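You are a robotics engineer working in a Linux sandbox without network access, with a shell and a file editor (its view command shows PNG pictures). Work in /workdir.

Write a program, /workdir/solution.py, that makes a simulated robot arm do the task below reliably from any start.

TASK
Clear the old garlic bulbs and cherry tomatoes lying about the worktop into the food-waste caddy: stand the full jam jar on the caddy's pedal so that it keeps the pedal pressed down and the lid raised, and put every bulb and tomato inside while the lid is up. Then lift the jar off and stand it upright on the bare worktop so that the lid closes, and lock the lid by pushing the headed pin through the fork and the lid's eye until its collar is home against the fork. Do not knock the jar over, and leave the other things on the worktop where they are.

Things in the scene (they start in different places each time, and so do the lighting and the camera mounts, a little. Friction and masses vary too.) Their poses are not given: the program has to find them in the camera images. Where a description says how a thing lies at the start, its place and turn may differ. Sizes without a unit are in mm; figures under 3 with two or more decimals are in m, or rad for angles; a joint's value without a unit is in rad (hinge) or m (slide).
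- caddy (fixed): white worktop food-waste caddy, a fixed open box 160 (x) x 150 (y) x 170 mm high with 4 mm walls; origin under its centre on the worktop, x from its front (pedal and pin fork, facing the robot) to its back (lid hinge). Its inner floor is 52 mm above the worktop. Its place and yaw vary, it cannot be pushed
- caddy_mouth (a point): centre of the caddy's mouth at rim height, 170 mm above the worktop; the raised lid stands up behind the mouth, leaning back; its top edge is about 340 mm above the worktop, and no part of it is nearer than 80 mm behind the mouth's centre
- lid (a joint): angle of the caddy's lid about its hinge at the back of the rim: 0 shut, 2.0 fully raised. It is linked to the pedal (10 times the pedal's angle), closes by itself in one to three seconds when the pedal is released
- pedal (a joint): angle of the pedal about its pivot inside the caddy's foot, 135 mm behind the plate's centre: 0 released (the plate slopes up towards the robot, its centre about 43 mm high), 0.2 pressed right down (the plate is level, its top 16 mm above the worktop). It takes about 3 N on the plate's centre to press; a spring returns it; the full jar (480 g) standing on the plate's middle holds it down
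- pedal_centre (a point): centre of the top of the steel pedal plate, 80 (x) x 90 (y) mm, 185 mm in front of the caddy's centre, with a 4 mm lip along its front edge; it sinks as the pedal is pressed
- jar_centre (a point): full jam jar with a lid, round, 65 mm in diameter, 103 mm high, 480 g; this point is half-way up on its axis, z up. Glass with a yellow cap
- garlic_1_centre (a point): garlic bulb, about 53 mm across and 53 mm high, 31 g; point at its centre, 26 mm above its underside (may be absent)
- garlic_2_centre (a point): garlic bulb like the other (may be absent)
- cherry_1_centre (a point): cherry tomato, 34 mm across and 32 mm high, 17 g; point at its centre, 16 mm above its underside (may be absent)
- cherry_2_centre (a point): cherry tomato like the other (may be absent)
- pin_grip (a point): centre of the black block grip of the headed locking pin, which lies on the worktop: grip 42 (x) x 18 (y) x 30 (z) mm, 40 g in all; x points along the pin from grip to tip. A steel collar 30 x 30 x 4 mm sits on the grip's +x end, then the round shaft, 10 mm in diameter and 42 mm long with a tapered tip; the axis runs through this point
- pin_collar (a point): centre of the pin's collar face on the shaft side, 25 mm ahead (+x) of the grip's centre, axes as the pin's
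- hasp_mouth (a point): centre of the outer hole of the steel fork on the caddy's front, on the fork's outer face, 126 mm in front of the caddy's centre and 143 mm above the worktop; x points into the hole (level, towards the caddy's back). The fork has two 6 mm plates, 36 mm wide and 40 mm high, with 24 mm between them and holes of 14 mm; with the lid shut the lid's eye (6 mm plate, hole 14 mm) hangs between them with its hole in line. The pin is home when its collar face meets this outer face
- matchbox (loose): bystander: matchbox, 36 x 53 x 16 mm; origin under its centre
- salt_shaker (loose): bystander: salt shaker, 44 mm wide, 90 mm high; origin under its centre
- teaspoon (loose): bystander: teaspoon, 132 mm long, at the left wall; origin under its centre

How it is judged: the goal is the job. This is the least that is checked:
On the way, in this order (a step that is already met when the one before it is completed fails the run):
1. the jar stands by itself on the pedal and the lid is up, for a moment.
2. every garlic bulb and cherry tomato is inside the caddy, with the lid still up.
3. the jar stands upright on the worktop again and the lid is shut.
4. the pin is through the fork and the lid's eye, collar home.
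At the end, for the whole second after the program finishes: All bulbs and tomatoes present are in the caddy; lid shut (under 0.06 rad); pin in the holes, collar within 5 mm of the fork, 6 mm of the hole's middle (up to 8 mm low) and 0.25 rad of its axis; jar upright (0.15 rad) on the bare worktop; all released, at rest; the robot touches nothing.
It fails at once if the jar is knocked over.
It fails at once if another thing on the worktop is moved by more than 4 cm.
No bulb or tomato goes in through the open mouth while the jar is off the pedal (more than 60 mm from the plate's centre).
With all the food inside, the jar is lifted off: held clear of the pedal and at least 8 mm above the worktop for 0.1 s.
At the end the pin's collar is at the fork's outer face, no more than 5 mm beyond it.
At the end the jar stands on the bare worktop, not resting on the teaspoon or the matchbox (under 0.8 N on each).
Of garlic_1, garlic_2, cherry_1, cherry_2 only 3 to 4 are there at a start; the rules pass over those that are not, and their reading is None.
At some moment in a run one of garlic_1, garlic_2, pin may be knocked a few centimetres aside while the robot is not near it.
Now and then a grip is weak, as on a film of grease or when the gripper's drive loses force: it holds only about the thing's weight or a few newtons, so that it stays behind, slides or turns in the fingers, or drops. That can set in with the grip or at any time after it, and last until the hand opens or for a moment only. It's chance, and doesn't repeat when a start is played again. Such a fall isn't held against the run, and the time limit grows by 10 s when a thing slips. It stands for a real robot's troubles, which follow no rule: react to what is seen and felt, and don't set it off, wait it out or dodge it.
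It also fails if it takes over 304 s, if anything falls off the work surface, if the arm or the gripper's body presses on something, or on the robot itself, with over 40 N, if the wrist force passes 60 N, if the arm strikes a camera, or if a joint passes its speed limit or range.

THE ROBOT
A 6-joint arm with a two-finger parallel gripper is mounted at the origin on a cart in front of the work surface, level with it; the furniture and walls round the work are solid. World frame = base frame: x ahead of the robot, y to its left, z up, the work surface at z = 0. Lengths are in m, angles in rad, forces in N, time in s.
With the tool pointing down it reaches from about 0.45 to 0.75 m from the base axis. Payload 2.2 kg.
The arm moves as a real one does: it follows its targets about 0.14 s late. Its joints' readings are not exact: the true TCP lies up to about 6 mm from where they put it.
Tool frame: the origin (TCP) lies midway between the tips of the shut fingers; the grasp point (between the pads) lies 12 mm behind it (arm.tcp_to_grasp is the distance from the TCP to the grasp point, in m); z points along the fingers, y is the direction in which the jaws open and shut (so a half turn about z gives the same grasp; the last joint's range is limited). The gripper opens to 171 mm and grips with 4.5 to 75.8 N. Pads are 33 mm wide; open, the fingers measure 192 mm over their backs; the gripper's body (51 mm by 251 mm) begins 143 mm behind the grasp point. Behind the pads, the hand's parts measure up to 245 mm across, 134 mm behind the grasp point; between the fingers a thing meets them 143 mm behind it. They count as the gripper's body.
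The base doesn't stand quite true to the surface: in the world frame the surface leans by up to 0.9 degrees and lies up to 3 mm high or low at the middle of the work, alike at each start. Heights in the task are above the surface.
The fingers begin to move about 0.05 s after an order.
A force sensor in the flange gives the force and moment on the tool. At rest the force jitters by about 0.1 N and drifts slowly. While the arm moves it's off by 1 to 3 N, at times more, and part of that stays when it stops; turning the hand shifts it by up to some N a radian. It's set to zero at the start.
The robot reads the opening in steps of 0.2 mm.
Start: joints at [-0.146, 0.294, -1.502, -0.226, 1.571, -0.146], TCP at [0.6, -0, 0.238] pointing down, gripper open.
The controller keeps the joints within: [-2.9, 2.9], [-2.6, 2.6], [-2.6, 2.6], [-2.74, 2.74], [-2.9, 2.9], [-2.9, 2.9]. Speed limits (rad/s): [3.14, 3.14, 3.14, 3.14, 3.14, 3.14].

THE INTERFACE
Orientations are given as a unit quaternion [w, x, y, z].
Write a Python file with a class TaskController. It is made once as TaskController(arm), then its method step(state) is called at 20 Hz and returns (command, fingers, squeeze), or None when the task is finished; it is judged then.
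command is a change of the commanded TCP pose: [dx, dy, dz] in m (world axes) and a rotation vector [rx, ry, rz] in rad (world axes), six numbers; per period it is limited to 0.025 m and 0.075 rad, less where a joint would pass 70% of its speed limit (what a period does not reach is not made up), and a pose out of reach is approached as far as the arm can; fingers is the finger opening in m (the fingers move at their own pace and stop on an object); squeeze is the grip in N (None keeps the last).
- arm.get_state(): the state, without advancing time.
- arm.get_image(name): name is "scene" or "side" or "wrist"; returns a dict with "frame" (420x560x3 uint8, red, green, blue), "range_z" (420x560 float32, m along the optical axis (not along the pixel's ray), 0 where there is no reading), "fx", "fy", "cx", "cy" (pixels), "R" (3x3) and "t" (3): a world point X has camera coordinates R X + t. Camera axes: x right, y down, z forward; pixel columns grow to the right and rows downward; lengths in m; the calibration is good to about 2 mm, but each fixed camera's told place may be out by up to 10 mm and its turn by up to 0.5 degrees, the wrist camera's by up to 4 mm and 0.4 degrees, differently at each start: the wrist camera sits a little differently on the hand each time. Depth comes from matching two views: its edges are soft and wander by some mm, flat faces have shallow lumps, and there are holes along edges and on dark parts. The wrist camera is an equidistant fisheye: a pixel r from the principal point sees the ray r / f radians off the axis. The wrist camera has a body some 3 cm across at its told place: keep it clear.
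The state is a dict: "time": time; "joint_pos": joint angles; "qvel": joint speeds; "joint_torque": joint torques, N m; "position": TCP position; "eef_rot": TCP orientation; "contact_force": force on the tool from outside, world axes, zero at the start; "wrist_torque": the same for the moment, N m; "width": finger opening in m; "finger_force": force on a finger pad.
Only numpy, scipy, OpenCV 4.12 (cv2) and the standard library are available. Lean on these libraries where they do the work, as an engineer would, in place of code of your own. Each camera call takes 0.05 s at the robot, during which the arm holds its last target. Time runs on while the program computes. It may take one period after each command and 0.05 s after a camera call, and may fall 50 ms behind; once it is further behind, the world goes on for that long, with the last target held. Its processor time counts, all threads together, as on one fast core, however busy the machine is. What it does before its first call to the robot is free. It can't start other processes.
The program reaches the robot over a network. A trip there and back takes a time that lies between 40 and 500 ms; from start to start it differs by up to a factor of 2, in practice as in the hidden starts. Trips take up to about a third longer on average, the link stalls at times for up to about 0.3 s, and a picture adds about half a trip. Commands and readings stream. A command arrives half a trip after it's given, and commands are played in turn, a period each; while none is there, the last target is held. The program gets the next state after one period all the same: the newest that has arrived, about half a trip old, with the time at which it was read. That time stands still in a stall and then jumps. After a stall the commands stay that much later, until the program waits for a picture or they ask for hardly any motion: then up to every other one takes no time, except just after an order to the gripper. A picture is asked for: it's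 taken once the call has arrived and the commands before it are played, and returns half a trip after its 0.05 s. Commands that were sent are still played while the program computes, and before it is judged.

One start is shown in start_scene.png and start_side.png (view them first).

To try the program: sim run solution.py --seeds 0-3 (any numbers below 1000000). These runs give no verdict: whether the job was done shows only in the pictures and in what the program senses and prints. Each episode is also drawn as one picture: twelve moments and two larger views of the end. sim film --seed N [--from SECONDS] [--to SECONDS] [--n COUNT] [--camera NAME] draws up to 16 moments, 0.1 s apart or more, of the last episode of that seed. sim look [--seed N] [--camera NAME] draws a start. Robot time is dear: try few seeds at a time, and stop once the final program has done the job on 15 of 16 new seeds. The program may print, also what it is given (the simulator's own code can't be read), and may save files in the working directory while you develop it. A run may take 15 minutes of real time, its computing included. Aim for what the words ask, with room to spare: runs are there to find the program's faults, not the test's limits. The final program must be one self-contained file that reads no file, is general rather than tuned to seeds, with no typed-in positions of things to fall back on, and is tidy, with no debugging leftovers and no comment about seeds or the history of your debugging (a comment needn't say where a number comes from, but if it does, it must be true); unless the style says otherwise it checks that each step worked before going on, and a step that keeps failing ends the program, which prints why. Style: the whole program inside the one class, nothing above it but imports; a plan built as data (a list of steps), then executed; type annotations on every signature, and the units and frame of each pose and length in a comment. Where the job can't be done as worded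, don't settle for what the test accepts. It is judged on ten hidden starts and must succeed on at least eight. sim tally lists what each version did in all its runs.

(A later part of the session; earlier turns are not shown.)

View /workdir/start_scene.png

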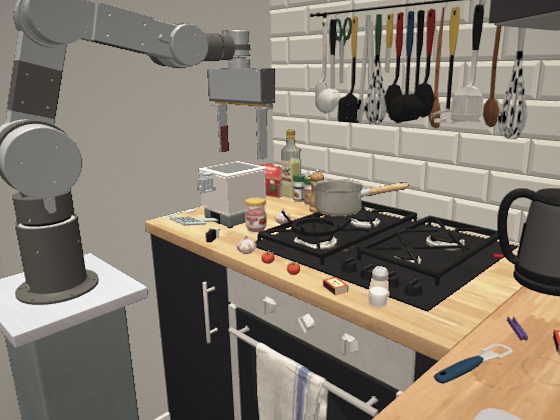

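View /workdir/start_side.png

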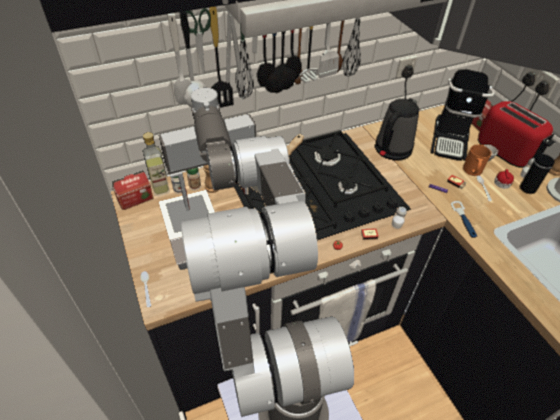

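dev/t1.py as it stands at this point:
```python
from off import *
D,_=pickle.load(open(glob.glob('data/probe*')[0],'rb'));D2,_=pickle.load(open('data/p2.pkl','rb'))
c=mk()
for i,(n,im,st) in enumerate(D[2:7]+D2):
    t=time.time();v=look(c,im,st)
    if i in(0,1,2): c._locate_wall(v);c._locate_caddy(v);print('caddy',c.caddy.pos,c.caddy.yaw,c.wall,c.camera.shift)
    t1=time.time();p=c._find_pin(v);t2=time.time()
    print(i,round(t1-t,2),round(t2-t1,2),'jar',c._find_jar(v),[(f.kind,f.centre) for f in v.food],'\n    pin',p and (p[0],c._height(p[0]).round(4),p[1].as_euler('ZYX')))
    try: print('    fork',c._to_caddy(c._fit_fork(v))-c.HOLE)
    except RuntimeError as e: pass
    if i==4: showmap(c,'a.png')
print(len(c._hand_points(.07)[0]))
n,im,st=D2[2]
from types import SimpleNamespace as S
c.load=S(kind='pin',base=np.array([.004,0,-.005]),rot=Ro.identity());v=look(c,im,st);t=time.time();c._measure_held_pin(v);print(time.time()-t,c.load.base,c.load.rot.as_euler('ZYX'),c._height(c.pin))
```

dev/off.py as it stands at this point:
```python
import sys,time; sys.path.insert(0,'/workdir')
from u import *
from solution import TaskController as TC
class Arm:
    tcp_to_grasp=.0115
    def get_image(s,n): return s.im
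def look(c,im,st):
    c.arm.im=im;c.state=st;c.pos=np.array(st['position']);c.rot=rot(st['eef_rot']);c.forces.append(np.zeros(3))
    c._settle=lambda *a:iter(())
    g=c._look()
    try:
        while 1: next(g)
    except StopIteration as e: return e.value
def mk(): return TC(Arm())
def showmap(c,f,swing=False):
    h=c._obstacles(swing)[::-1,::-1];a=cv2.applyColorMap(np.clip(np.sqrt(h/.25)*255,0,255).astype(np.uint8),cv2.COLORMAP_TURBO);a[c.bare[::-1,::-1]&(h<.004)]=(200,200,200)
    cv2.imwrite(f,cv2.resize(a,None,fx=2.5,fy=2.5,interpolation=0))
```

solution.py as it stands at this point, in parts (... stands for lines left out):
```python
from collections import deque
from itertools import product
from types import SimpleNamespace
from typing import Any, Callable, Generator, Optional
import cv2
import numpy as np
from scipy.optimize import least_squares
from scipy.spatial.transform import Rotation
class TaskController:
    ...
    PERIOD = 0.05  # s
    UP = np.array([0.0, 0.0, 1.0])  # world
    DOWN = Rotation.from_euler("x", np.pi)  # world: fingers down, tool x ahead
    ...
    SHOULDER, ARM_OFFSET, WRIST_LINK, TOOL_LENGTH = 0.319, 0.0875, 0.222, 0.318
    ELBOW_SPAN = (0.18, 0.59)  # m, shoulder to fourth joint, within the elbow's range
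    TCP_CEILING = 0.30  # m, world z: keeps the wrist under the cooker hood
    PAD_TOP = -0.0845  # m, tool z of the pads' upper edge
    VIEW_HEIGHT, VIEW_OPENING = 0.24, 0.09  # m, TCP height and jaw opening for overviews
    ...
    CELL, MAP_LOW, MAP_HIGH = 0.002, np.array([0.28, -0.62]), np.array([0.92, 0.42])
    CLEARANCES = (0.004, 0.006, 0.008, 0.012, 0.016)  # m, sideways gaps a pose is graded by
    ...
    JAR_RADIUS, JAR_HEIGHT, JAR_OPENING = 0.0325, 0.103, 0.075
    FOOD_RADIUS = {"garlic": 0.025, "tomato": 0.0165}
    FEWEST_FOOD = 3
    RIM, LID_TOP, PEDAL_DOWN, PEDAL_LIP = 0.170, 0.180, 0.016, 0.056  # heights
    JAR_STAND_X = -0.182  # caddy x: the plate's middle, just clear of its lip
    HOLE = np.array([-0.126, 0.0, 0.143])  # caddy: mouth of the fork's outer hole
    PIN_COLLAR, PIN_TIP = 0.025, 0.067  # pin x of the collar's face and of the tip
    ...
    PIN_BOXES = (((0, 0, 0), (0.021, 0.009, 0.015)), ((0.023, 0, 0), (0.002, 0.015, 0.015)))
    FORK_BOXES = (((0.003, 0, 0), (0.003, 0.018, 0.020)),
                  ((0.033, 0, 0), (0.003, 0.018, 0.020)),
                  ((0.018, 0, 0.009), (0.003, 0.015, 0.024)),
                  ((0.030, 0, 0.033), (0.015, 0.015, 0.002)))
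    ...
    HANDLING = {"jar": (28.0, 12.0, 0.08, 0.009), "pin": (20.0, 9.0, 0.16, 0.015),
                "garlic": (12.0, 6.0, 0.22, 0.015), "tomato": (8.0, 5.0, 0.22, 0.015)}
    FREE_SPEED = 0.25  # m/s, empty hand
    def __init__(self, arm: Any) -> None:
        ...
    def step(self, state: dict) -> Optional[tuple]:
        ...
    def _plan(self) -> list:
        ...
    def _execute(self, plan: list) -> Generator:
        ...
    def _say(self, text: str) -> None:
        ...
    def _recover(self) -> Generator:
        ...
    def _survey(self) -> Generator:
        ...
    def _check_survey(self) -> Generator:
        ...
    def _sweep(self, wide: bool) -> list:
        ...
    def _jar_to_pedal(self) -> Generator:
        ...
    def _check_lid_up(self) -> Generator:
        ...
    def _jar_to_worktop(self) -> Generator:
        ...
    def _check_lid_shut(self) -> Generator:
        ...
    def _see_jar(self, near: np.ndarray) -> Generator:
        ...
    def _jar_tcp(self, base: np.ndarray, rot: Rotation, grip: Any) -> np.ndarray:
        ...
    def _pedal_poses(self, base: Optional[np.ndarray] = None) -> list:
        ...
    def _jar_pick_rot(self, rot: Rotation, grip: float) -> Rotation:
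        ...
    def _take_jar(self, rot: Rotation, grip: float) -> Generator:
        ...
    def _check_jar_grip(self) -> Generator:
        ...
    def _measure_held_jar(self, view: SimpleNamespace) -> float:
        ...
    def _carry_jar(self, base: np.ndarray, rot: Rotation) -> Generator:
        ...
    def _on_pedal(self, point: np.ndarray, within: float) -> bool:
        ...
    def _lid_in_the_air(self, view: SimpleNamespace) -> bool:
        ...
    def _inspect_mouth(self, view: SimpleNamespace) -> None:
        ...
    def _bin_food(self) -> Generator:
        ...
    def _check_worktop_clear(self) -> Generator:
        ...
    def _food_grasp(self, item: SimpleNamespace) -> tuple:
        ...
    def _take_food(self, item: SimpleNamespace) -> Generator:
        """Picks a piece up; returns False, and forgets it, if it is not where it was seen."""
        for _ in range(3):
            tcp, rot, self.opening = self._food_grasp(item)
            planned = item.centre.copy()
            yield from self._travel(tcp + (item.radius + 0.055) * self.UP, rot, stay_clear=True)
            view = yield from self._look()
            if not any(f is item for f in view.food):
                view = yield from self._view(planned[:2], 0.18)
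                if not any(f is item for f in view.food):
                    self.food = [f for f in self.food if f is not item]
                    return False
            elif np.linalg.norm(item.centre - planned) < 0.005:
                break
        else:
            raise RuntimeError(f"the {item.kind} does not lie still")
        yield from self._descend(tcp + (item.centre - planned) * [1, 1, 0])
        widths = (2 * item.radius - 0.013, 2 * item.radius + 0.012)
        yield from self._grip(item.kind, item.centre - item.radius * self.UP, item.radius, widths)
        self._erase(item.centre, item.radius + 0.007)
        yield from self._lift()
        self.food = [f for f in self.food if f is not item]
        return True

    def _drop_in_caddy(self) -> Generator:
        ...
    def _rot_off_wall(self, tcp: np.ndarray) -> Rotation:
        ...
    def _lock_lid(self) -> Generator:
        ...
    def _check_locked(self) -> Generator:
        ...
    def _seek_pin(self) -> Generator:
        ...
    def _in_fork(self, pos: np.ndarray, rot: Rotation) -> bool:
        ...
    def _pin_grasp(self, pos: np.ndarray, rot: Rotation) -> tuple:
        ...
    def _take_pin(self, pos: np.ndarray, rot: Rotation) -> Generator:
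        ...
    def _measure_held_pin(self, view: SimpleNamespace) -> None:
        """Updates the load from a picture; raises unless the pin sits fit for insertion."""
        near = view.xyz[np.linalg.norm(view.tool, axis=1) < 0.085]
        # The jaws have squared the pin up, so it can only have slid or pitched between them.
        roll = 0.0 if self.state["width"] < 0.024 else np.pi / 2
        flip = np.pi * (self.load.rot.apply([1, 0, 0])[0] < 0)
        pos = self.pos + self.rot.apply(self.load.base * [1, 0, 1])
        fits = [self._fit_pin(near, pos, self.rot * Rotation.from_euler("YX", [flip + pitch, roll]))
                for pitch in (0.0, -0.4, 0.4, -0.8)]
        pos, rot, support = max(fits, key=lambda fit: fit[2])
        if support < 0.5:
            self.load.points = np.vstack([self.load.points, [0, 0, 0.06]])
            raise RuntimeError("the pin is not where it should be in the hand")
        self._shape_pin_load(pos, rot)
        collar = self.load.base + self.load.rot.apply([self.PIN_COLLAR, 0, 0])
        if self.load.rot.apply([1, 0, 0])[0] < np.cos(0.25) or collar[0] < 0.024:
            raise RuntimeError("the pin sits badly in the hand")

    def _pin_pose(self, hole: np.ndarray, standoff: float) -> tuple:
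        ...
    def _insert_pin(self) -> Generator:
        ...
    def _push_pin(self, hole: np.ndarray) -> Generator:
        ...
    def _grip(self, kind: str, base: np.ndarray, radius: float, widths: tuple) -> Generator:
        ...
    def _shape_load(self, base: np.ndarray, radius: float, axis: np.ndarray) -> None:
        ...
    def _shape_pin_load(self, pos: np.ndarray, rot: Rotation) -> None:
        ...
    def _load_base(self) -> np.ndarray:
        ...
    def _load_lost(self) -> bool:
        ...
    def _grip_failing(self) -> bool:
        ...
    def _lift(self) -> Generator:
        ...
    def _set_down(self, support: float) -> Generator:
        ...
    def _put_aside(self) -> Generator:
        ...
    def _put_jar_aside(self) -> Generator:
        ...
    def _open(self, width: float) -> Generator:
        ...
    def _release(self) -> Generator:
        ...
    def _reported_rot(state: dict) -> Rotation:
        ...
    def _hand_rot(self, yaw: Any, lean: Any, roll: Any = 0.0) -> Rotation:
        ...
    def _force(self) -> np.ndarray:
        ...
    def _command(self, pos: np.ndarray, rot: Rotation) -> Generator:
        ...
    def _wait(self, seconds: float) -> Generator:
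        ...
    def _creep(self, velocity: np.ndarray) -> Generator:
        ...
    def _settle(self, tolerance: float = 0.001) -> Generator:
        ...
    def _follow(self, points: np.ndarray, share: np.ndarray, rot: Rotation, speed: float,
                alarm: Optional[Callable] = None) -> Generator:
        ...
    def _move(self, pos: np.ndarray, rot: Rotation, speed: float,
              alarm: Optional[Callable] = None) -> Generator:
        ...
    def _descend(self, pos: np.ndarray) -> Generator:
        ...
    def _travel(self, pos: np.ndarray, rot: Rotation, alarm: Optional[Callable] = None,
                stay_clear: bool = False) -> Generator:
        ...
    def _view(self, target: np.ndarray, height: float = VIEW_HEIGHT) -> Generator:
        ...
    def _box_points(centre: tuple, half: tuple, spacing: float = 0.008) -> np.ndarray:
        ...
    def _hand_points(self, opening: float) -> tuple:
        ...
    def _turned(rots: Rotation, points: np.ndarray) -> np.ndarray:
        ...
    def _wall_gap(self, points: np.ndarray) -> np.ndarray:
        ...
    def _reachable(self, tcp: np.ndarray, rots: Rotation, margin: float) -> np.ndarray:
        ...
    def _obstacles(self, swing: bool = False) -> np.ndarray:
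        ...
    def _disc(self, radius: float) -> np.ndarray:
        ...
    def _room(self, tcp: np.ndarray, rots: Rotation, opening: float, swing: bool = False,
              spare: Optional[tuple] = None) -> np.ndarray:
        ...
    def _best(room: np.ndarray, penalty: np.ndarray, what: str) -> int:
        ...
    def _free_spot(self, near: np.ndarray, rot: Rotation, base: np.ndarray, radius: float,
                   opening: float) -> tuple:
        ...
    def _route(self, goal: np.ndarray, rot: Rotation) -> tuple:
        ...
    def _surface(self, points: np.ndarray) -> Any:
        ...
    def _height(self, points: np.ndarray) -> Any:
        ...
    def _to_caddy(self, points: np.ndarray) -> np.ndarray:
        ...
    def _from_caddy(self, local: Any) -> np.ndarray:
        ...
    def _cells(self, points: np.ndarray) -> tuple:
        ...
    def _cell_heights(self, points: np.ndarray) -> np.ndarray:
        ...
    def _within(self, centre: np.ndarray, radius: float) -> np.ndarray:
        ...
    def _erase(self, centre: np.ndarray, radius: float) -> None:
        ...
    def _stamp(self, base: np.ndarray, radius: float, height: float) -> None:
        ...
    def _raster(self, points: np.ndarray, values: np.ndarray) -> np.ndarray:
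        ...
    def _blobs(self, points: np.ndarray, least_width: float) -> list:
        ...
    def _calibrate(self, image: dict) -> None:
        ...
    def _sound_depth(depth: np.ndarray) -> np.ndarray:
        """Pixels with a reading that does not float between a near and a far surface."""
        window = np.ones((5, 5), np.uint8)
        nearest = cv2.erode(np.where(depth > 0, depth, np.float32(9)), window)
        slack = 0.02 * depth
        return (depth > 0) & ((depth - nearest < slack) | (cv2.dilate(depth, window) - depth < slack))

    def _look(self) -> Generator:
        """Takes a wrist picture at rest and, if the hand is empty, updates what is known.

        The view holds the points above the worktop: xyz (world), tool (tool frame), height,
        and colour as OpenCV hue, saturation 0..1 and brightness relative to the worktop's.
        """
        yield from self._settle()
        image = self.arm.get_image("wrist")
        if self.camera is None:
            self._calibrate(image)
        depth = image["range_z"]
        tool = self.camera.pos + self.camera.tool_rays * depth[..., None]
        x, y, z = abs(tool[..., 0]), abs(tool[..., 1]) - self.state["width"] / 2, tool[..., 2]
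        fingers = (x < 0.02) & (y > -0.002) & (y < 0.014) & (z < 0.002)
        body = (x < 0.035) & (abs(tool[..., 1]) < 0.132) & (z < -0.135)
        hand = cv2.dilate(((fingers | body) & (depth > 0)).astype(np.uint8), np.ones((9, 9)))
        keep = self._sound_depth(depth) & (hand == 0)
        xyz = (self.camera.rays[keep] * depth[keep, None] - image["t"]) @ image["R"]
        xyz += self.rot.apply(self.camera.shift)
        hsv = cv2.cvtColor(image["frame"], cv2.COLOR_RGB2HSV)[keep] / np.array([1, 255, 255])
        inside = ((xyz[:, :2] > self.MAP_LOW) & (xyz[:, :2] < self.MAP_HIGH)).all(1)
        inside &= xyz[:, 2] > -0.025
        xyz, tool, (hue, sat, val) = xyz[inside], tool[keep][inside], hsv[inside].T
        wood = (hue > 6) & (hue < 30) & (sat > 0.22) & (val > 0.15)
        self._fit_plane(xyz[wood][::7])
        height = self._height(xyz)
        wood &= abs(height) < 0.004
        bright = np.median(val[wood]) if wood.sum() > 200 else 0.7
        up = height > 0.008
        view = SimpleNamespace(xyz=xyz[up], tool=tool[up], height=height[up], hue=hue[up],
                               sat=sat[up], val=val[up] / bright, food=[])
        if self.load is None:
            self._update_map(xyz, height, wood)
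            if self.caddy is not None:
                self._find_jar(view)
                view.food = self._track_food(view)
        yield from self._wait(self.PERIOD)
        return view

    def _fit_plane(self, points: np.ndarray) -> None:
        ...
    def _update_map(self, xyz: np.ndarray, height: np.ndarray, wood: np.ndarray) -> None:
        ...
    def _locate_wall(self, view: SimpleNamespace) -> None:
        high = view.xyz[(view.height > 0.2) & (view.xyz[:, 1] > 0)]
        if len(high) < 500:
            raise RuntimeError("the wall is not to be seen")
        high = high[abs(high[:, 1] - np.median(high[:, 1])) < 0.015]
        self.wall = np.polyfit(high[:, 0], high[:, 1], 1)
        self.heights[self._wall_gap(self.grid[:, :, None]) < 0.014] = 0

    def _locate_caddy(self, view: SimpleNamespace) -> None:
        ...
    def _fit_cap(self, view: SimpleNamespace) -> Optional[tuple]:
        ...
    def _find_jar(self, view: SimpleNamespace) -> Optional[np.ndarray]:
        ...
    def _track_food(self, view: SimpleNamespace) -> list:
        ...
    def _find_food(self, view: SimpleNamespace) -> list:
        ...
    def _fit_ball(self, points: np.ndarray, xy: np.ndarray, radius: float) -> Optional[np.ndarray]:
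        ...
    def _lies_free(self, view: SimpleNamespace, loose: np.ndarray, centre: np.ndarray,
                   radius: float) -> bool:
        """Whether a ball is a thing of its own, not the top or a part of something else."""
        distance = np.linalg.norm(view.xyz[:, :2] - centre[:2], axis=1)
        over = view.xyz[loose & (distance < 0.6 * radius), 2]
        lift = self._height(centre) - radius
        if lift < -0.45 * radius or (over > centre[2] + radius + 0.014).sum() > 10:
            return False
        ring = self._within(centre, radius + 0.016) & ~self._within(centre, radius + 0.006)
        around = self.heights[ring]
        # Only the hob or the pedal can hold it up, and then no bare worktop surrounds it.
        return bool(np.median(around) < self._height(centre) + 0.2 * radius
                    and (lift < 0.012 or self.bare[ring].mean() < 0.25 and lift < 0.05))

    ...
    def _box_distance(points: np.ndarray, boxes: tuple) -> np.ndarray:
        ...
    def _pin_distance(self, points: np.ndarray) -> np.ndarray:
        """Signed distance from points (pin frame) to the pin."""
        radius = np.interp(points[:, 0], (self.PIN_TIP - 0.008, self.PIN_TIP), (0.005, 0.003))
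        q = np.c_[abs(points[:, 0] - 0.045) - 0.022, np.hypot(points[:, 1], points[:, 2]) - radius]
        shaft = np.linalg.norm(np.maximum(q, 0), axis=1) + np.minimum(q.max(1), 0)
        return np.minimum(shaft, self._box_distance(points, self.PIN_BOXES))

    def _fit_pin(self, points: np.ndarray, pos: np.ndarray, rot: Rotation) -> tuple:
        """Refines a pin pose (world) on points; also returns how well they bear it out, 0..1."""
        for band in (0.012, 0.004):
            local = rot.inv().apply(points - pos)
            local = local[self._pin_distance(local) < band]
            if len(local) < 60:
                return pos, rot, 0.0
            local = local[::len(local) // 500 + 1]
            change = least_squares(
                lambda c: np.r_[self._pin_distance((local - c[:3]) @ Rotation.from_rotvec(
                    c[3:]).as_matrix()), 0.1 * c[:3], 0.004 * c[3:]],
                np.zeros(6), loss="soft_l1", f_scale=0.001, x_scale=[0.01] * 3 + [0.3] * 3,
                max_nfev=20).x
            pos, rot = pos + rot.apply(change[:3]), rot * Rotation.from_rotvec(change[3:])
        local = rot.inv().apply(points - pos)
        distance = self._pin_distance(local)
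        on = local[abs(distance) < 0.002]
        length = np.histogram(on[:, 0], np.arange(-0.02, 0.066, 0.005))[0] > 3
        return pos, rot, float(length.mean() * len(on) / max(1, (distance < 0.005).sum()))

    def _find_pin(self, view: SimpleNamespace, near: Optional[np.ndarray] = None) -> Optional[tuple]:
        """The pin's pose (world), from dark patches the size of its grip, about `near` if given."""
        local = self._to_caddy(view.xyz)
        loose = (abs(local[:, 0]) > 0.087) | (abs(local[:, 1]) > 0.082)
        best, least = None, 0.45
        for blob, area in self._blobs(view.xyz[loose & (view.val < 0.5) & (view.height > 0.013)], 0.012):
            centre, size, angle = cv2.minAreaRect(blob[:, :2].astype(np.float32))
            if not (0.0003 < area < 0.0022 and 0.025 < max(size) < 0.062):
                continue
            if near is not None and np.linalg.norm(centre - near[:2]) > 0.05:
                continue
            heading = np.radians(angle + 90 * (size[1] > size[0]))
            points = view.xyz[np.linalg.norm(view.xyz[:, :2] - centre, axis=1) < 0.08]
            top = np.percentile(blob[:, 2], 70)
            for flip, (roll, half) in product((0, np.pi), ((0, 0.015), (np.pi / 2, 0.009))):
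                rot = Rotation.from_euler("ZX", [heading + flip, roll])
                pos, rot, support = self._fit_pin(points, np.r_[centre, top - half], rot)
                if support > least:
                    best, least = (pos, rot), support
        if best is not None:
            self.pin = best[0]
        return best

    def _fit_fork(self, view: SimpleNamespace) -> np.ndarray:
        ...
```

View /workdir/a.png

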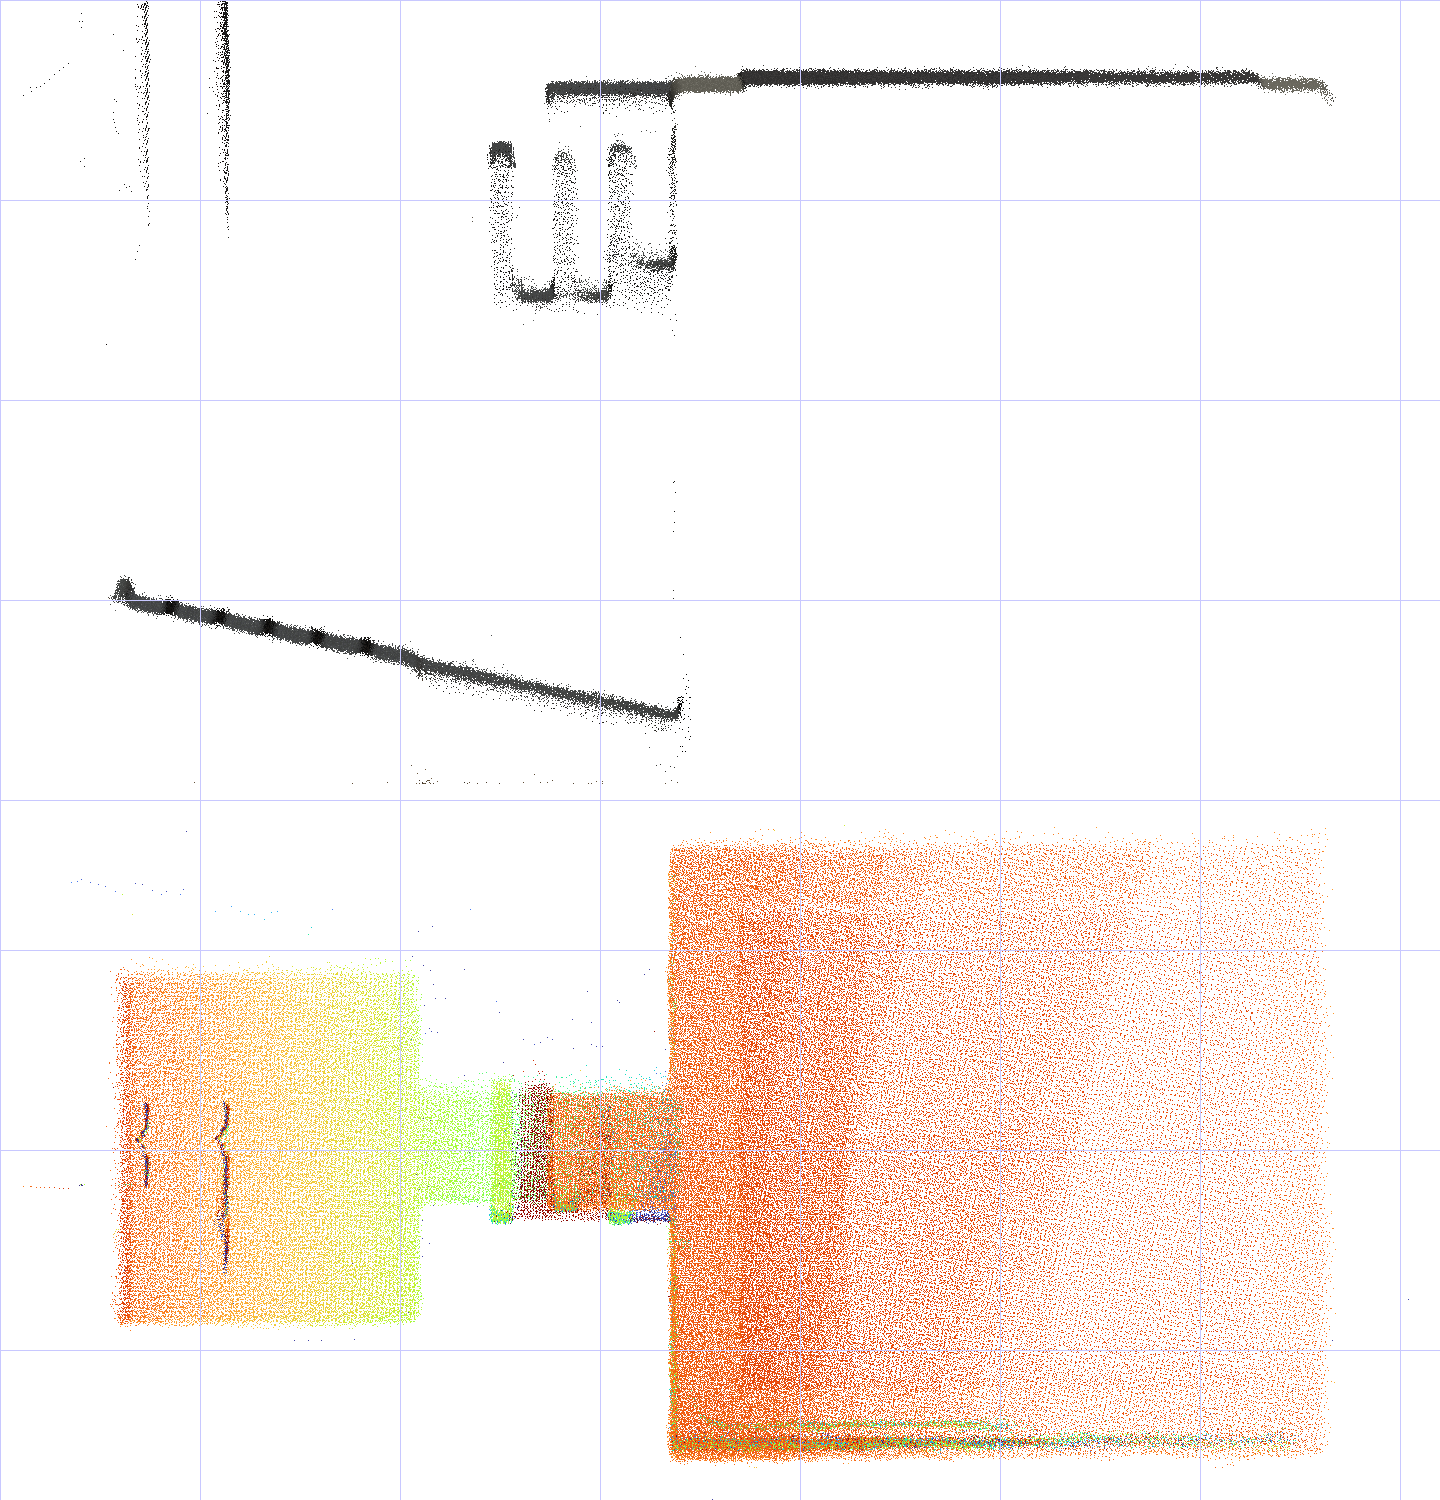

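```bash
cd /workdir; python3 - <<'E'
s=open('/workdir/solution.py').read()
a=s.index('        high = view.xyz[(view.height > 0.2)');b=s.index('        self.heights[self._wall_gap(self.grid')
s=s[:a]+'''        """Fits a line to the leftmost upright surface."""
        high = view.xyz[view.height > 0.05]
        high = high[abs(high[:, 1] - np.percentile(high[:, 1], 97)) < 0.012]
        if len(high) < 500 or np.ptp(high[:, 0]) < 0.2:
            raise RuntimeError("the wall is not to be seen")
        self.wall = np.polyfit(high[:, 0], high[:, 1], 1)
'''+s[b:]
open('/workdir/solution.py','w').write(s)
E
wc solution.py; python3 dev/t1.py
```

View /workdir/a.png

```text
 1340  8396 73123 solution.py
caddy [0.6516 0.1817 0.    ] 0.1466605198904691 [0.0109 0.306 ] [ 0.0014  0.0035 -0.0001]
0 0.77 5.01 jar [ 0.6032 -0.034  -0.0012] [] 
    pin (array([ 0.479 , -0.0362,  0.014 ]), np.float64(0.0147), array([0.0863, 0.0034, 0.0272]))
caddy [0.6511 0.1815 0.    ] 0.15021329162280764 [0.0101 0.3066] [ 0.0014  0.0035 -0.0001]
1 0.4 4.9 jar [ 0.6021 -0.0333 -0.0014] [('garlic', array([ 0.6998, -0.0631,  0.0168])), ('tomato', array([ 0.4344, -0.3323,  0.0082]))] 
    pin (array([ 0.4779, -0.0352,  0.0139]), np.float64(0.0148), array([ 0.0765,  0.0118, -0.0282]))
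    fork [-0.0021  0.0013  0.0001]
caddy [0.6514 0.1814 0.    ] 0.14380622810896448 [0.008  0.3064] [ 0.0014  0.0035 -0.0001]
2 0.36 3.6 jar [ 0.6029 -0.0333 -0.0022] [('garlic', array([ 0.446 , -0.1627,  0.0156])), ('garlic', array([ 0.7   , -0.0641,  0.0163])), ('tomato', array([ 0.4337, -0.3327,  0.0077]))] 
    pin (array([ 0.4784, -0.0364,  0.013 ]), np.float64(0.0146), array([ 0.0773,  0.0117, -0.0265]))
    fork [-0.0023  0.0009  0.    ]
3 0.3 0.86 jar [ 0.6024 -0.0332 -0.0025] [('garlic', array([ 0.4467, -0.1622,  0.015 ])), ('garlic', array([ 0.7008, -0.0641,  0.0158])), ('tomato', array([ 0.4338, -0.3327,  0.0078]))] 
    pin (array([ 0.4749, -0.036 ,  0.0131]), np.float64(0.0149), array([ 0.0769,  0.0011, -0.0301]))
    fork [-0.0012  0.0012 -0.0001]
4 0.3 4.11 jar [ 0.6015 -0.0341 -0.0006] [('garlic', array([ 0.4462, -0.1614,  0.0165])), ('garlic', array([ 0.6995, -0.063 ,  0.0177])), ('tomato', array([ 0.4332, -0.3311,  0.0085]))] 
    pin (array([ 0.477 , -0.0344,  0.0143]), np.float64(0.0145), array([ 0.0816, -0.0048, -0.0376]))
5 0.25 3.66 jar [ 0.6016 -0.0331 -0.0022] [('garlic', array([ 0.4462, -0.1621,  0.0151])), ('garlic', array([ 0.7004, -0.0633,  0.0163])), ('tomato', array([ 0.4337, -0.3319,  0.0071]))] 
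    pin (array([ 0.4749, -0.0355,  0.013 ]), np.float64(0.0148), array([0.0828, 0.0043, 0.0393]))
    fork [-0.0018  0.0008 -0.    ]
6 0.26 4.81 jar [ 0.6014 -0.0337 -0.0017] [('garlic', array([ 0.4462, -0.162 ,  0.0156])), ('tomato', array([ 0.4342, -0.3313,  0.0075]))] 
    pin (array([ 0.4742, -0.0345,  0.0136]), np.float64(0.0149), array([ 0.0714,  0.0006, -0.0007]))
    fork [-0.0009  0.0007 -0.0006]
7 0.31 0.01 jar [ 0.6018 -0.0343 -0.0014] [('garlic', array([ 0.4469, -0.1624,  0.0158])), ('tomato', array([ 0.4344, -0.3328,  0.0078]))] 
    pin None
8 0.35 6.41 jar [ 0.6017 -0.0343 -0.0016] [('garlic', array([ 0.4464, -0.1617,  0.0154])), ('garlic', array([ 0.7004, -0.0635,  0.017 ])), ('tomato', array([ 0.434 , -0.3323,  0.0074]))] 
    pin (array([ 0.4692, -0.0345,  0.0135]), np.float64(0.0147), array([ 0.0798,  0.0013, -0.0217]))
    fork [-0.0025  0.0006 -0.    ]
9 0.27 1.19 jar [ 0.6026 -0.0331 -0.0024] [('garlic', array([ 0.4465, -0.1625,  0.0154])), ('garlic', array([ 0.7004, -0.0639,  0.0157]))] 
    pin (array([ 0.4661, -0.0353,  0.0129]), np.float64(0.0148), array([0.0568, 0.0039, 0.0873]))
    fork [-0.0012  0.0007 -0.    ]
10 0.29 0.4 jar [ 0.6024 -0.0336 -0.0023] [('garlic', array([ 0.4467, -0.1627,  0.0155])), ('garlic', array([ 0.701, -0.064,  0.016])), ('tomato', array([ 0.4337, -0.3335,  0.0077]))] 
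    pin (array([ 0.4682, -0.0359,  0.0129]), np.float64(0.0147), array([0.0686, 0.0005, 0.0196]))
    fork [-0.0011  0.0004 -0.    ]
11 0.25 1.88 jar [ 0.6028 -0.0339 -0.0021] [('garlic', array([ 0.7017, -0.064 ,  0.0165]))] 
    pin (array([ 0.4691, -0.0357,  0.0131]), np.float64(0.0149), array([0.0796, 0.0094, 0.0099]))
    fork [-0.0011 -0.0001 -0.    ]
414
0.4731309413909912 [ 0.0073 -0.0002 -0.0026] [ 0.0006  0.0016 -0.0054] 0.01503768078190067
```

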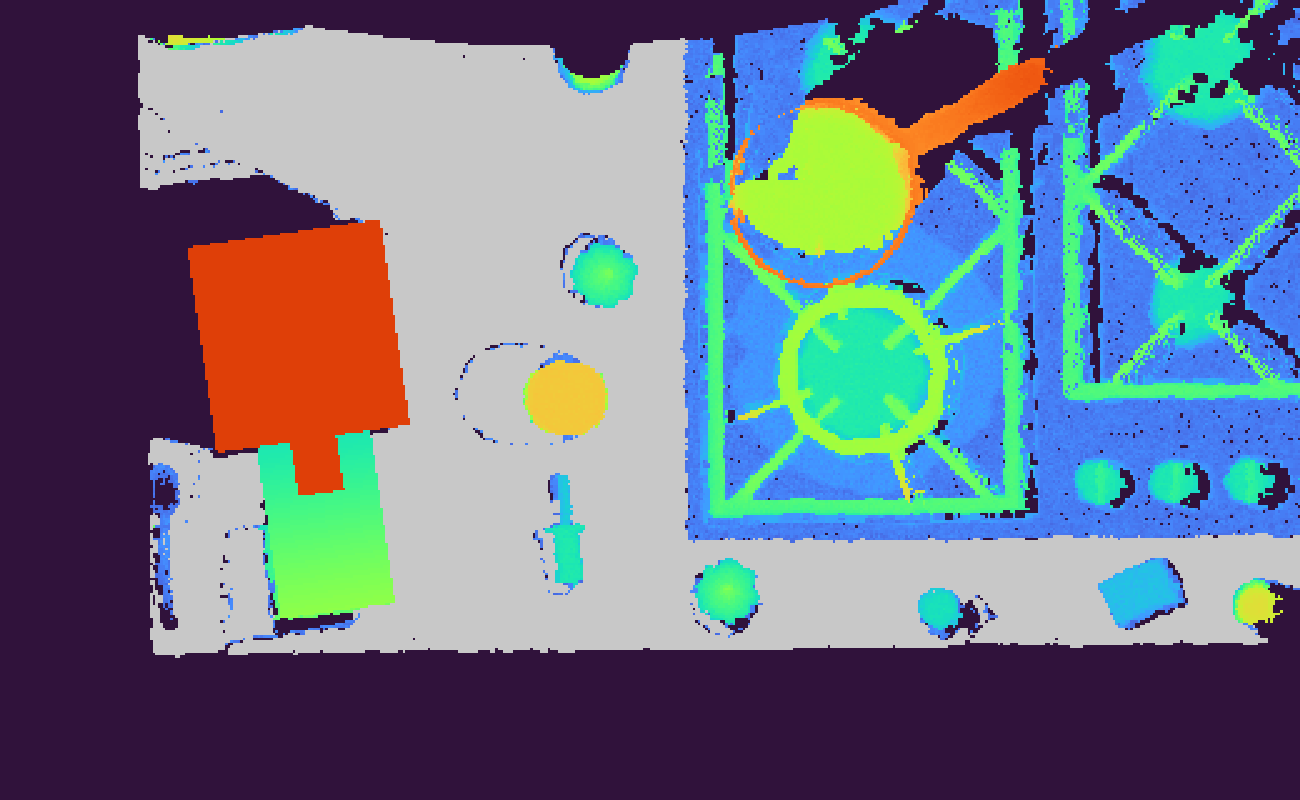

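```bash
cd /workdir; grep -c "def " solution.py; grep "def " solution.py | sed 's/(.*//' | sort | uniq -d
cat > dev/ed.py <<'E'
def edit(pairs,f='/workdir/solution.py'):
    s=open(f).read()
    for p in pairs:
        if len(p)==2:
            assert s.count(p[0])==1,(s.count(p[0]),p[0]); s=s.replace(*p)
        else:
            assert s.count(p[0])==1,(s.count(p[0]),p[0]); a=s.index(p[0]);b=s.index(p[1],a); s=s[:a]+p[2]+s[b:]
    open(f,'w').write(s)
E
cd dev; python3 - <<'E'
from ed import edit
edit([
('        """Pixels with a reading that does not float','    def _look(','''        """Pixels with a reading that does not lie in the blur behind a nearer edge."""
        nearest = cv2.erode(np.where(depth > 0, depth, np.float32(9)), np.ones((5, 5), np.uint8))
        return (depth > 0) & (depth - nearest < 0.025 * depth)

'''),
('lift < -0.45 * radius','lift < -0.6 * radius'),
('''        yield from self._grip(item.kind, item.centre - item.radius * self.UP, item.radius, widths)
''','''        underside = item.centre - min(item.radius, self._height(item.centre)) * self.UP
        yield from self._grip(item.kind, underside, item.radius, widths)
'''),
('    def _fit_pin(self','        local = rot.inv().apply(points - pos)\n        distance','''    def _fit_pin(self, points: np.ndarray, pos: np.ndarray, rots: list) -> tuple:
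        """Fits the pin to points (world), starting near `pos` with the best of `rots`.

        Returns its position and rotation (world) and how well the points bear it out, 0..1.
        """
        sample = points[::len(points) // 1200 + 1]
        starts = [(pos + rot.apply([slide, 0, 0]), rot)
                  for rot in rots for slide in np.arange(-0.012, 0.0121, 0.002)]
        pos, rot = max(starts, key=lambda start: np.exp(-(self._pin_distance(
            (sample - start[0]) @ start[1].as_matrix()) / 0.003) ** 2).sum())
        for band in (0.008, 0.004):
            local = rot.inv().apply(points - pos)
            local = local[self._pin_distance(local) < band]
            if len(local) < 60:
                return pos, rot, 0.0
            local = local[::len(local) // 800 + 1]
            change = least_squares(
                lambda c: np.r_[self._pin_distance((local - c[:3]) @ Rotation.from_rotvec(
                    c[3:]).as_matrix()), 0.1 * c[:3], 0.004 * c[3:]],
                np.zeros(6), loss="soft_l1", f_scale=0.001, x_scale=[0.01] * 3 + [0.3] * 3,
                max_nfev=15).x
            pos, rot = pos + rot.apply(change[:3]), rot * Rotation.from_rotvec(change[3:])
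'''),
('        fits = [self._fit_pin(near','        if support < 0.5','''        pos, rot, support = self._fit_pin(near, pos, [
            self.rot * Rotation.from_euler("YX", [flip + pitch, roll])
            for pitch in np.arange(-1.0, 0.7, 0.2)])
'''),
('''            heading = np.radians(angle + 90''','        if best is not None:\n            self.pin','''            if near is None and not self.bare[self._within(np.array(centre), 0.07)].any():
                continue
            heading = np.radians(angle + 90 * (size[1] > size[0]))
            points = view.xyz[np.linalg.norm(view.xyz[:, :2] - centre, axis=1) < 0.08]
            top = np.percentile(blob[:, 2], 70)
            for roll, half in ((0, 0.015), (np.pi / 2, 0.009)):
                rots = [Rotation.from_euler("ZYX", [heading + flip, pitch, roll])
                        for flip, pitch in product((0, np.pi), (0, -0.17, 0.17))]
                pos, rot, support = self._fit_pin(points, np.r_[centre, top - half], rots)
                if support > least:
                    best, least = (pos, rot), support
'''),
])
E
cd ..; sed -i 's/^    if i==4: showmap.*/    if i==4: showmap(c,"a.png"); import copy; c.script=None; pickle.dump(c.__dict__,open("data\/c1.pkl","wb"))/' dev/t1.py; python3 dev/t1.py | grep -v fork | cut -c1-150
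cat > dev/t2.py <<'E'
from off import *
from types import SimpleNamespace as S
c=mk();c.__dict__.update(pickle.load(open('data/c1.pkl','rb')))
c.heights[c.grid[...,1]>0.05]=0
for cx in (.62,.68):
  for cy in (.07,.15,.18,.195,.21):
    for yaw in (-.15,0,.15):
        r=Ro.from_euler('z',yaw);c.caddy=S(pos=np.array([cx,cy,0]),rot=r,yaw=yaw,grid=(c.grid-[cx,cy])@r.as_matrix()[:2,:2])
        t=time.time();P=c._pedal_poses();t=time.time()-t
        if not P: print(cx,cy,yaw,'NONE');continue
        s,R,g=P[0];room=c._room(c._jar_tcp(s[None]+[0,0,.016],R,g),Ro.concatenate([R]),.075,swing=True)
        print(cx,cy,yaw,len(P),c._to_caddy(s)[1].round(3),np.degrees((R*c.DOWN.inv()).as_euler('ZXY')).round(),g,room,round(t,2))
E
python3 dev/t2.py
```

```text
104
caddy [0.6515 0.1817 0.    ] 0.14862535870742427 [0.0108 0.3061] [ 0.0015  0.0035 -0.0002]
0 0.23 1.33 jar [ 0.6032 -0.034  -0.0011] [] 
    pin (array([ 0.4752, -0.0362,  0.014 ]), np.float64(0.0146), array([0.0864, 0.0003, 0.0756]))
caddy [0.6512 0.1815 0.    ] 0.150945545129511 [0.0101 0.3066] [ 0.0015  0.0035 -0.0002]
1 0.34 1.94 jar [ 0.6023 -0.0333 -0.0013] [('garlic', array([ 0.7  , -0.063,  0.017])), ('tomato', array([ 0.4345, -0.3323,  0.0083]))] 
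    pin (array([ 0.4749, -0.0353,  0.0139]), np.float64(0.0147), array([ 0.0762,  0.0074, -0.0213]))
caddy [0.6515 0.1814 0.    ] 0.14380622800377213 [0.0081 0.3065] [ 0.0015  0.0035 -0.0002]
2 0.23 0.84 jar [ 0.6031 -0.0333 -0.0021] [('garlic', array([ 0.446 , -0.1627,  0.0157])), ('garlic', array([ 0.7002, -0.0643,  0.0165])), ('tomato', 
    pin (array([ 0.475 , -0.0365,  0.0131]), np.float64(0.0146), array([ 0.0739,  0.0081, -0.0113]))
3 0.18 0.41 jar [ 0.6026 -0.0332 -0.0024] [('garlic', array([ 0.4466, -0.1624,  0.0152])), ('garlic', array([ 0.7009, -0.064 ,  0.016 ])), ('tomato', 
    pin (array([ 0.475 , -0.0358,  0.0132]), np.float64(0.015), array([ 0.0786,  0.0047, -0.0014]))
4 0.2 1.15 jar [ 0.6016 -0.0341 -0.0005] [('garlic', array([ 0.4463, -0.1615,  0.0165])), ('garlic', array([ 0.6998, -0.0629,  0.0178])), ('tomato', a
    pin (array([ 0.4739, -0.0345,  0.0143]), np.float64(0.0146), array([ 0.0778, -0.0062, -0.0428]))
Traceback (most recent call last):
  File "/workdir/dev/t1.py", line 11, in <module>
    if i==4: showmap(c,"a.png"); import copy; c.script=None; pickle.dump(c.__dict__,open("data/c1.pkl","wb"))
                                                             ~~~~~~~~~~~^^^^^^^^^^^^^^^^^^^^^^^^^^^^^^^^^^^^^
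AttributeError: Can't get local object 'look.<locals>.<lambda>'
Traceback (most recent call last):
  File "/workdir/dev/t2.py", line 3, in <module>
    c=mk();c.__dict__.update(pickle.load(open('data/c1.pkl','rb')))
                             ~~~~~~~~~~~^^^^^^^^^^^^^^^^^^^^^^^^^^
EOFError: Ran out of input
```

```bash
cd /workdir; sed -i 's/pickle.dump(c.__dict__,/pickle.dump({k:v for k,v in c.__dict__.items() if k!="_settle"},/' dev/t1.py; python3 dev/t1.py | tail -22| cut -c1-150; python3 dev/t2.py
```

```text
5 0.25 1.2 jar [ 0.6021 -0.0329 -0.0022] [('garlic', array([ 0.4463, -0.1621,  0.0151])), ('garlic', array([ 0.7007, -0.0634,  0.0165])), ('tomato', a
    pin (array([ 0.4751, -0.0353,  0.0131]), np.float64(0.0147), array([0.0801, 0.0034, 0.0504]))
    fork [-0.0018  0.0008 -0.0001]
6 0.14 1.52 jar [ 0.6013 -0.034  -0.0017] [('garlic', array([ 0.4463, -0.1619,  0.0157])), ('tomato', array([ 0.4343, -0.3312,  0.0078]))] 
    pin (array([ 0.4744, -0.0347,  0.0138]), np.float64(0.015), array([0.0737, 0.0023, 0.0168]))
    fork [-0.001   0.0007 -0.0006]
7 0.16 0.26 jar [ 0.6019 -0.0343 -0.0013] [('garlic', array([ 0.4471, -0.1623,  0.0159])), ('tomato', array([ 0.4345, -0.3328,  0.0079]))] 
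    pin (array([ 0.5186, -0.2861,  0.0297]), np.float64(0.0334), array([ 1.5946, -0.091 ,  1.3374]))
8 0.17 1.46 jar [ 0.6018 -0.0343 -0.0016] [('garlic', array([ 0.4466, -0.1618,  0.0154])), ('garlic', array([ 0.7007, -0.0633,  0.0172])), ('tomato', 
    pin (array([ 0.4658, -0.0347,  0.0136]), np.float64(0.0147), array([ 0.0755, -0.0054,  0.0296]))
    fork [-0.0014  0.0006 -0.    ]
9 0.15 0.74 jar [ 0.6027 -0.0331 -0.0024] [('garlic', array([ 0.4466, -0.1625,  0.0155])), ('garlic', array([ 0.7007, -0.0639,  0.016 ]))] 
    pin (array([ 0.4662, -0.0354,  0.013 ]), np.float64(0.0148), array([0.0569, 0.0038, 0.0726]))
    fork [-0.0012  0.001   0.    ]
10 0.17 0.41 jar [ 0.6026 -0.0336 -0.0022] [('garlic', array([ 0.4469, -0.163 ,  0.0158])), ('garlic', array([ 0.7013, -0.0643,  0.0162])), ('tomato',
    pin (array([ 0.4653, -0.0361,  0.0131]), np.float64(0.0148), array([ 0.0718, -0.0001,  0.0318]))
    fork [-0.0011  0.0007 -0.    ]
11 0.16 0.24 jar [ 0.6029 -0.0339 -0.002 ] [('garlic', array([ 0.4483, -0.1628,  0.0148])), ('garlic', array([ 0.7015, -0.0641,  0.0167]))] 
    pin (array([ 0.4668, -0.0359,  0.0131]), np.float64(0.0148), array([0.0788, 0.0003, 0.0123]))
    fork [-0.0009 -0.      0.    ]
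414
0.10407900810241699 [ 0.0075 -0.     -0.0026] [-0.0033  0.0031  0.0036] 0.014958733036546054
0.62 0.07 -0.15 60 0.0 [-30.   0.   0.] 0.05 [0.016] 0.15
0.62 0.07 0 60 0.0 [-25.   0.   0.] 0.05 [0.016] 0.12
0.62 0.07 0.15 60 -0.0 [-15.   0.   0.] 0.05 [0.016] 0.13
0.62 0.15 -0.15 60 -0.0 [-40.   0.   0.] 0.05 [0.0148] 0.12
0.62 0.15 0 60 0.0 [-25.   0.   0.] 0.05 [0.016] 0.12
0.62 0.15 0.15 60 -0.0 [-15.   0.   0.] 0.05 [0.016] 0.12
0.62 0.18 -0.15 8 -0.01 [ 40.   0. -10.] 0.05 [0.0088] 0.13
0.62 0.18 0 60 0.0 [ 35.   0. -10.] 0.05 [0.016] 0.14
0.62 0.18 0.15 60 0.0 [-15.   0.   0.] 0.05 [0.016] 0.12
0.62 0.195 -0.15 5 -0.01 [ 50.   0. -15.] 0.05 [0.006] 0.12
0.62 0.195 0 52 -0.005 [ 40.   0. -10.] 0.05 [0.016] 0.13
0.62 0.195 0.15 60 0.0 [ 20.   0. -10.] 0.05 [0.016] 0.12
0.62 0.21 -0.15 NONE
0.62 0.21 0 37 -0.01 [ 45.   0. -10.] 0.05 [0.0133] 0.13
0.62 0.21 0.15 60 0.0 [ 35.   0. -10.] 0.05 [0.016] 0.11
0.68 0.07 -0.15 60 0.0 [-30.   0.   0.] 0.05 [0.016] 0.11
0.68 0.07 0 60 0.0 [-25.   0.   0.] 0.05 [0.016] 0.11
0.68 0.07 0.15 60 -0.0 [-15.   0.   0.] 0.05 [0.016] 0.11
0.68 0.15 -0.15 60 -0.0 [-40.   0.   0.] 0.05 [0.0153] 0.11
0.68 0.15 0 60 0.0 [-25.   0.   0.] 0.05 [0.016] 0.12
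0.68 0.15 0.15 60 -0.0 [-15.   0.   0.] 0.05 [0.016] 0.12
0.68 0.18 -0.15 60 -0.01 [ 35.  -0. -20.] 0.05 [0.016] 0.11
0.68 0.18 0 60 0.0 [ 35.   0. -10.] 0.05 [0.016] 0.11
0.68 0.18 0.15 60 0.0 [-15.   0.   0.] 0.05 [0.016] 0.11
0.68 0.195 -0.15 42 -0.01 [ 40.   0. -25.] 0.05 [0.012] 0.11
0.68 0.195 0 60 0.0 [ 35.  -0. -20.] 0.05 [0.016] 0.11
0.68 0.195 0.15 60 0.0 [ 20.   0. -10.] 0.05 [0.016] 0.11
0.68 0.21 -0.15 6 -0.01 [ 40.   0. -30.] 0.05 [0.008] 0.11
0.68 0.21 0 60 0.0 [ 35.   0. -30.] 0.05 [0.016] 0.12
0.68 0.21 0.15 60 0.0 [ 35.   0. -10.] 0.05 [0.016] 0.11
```

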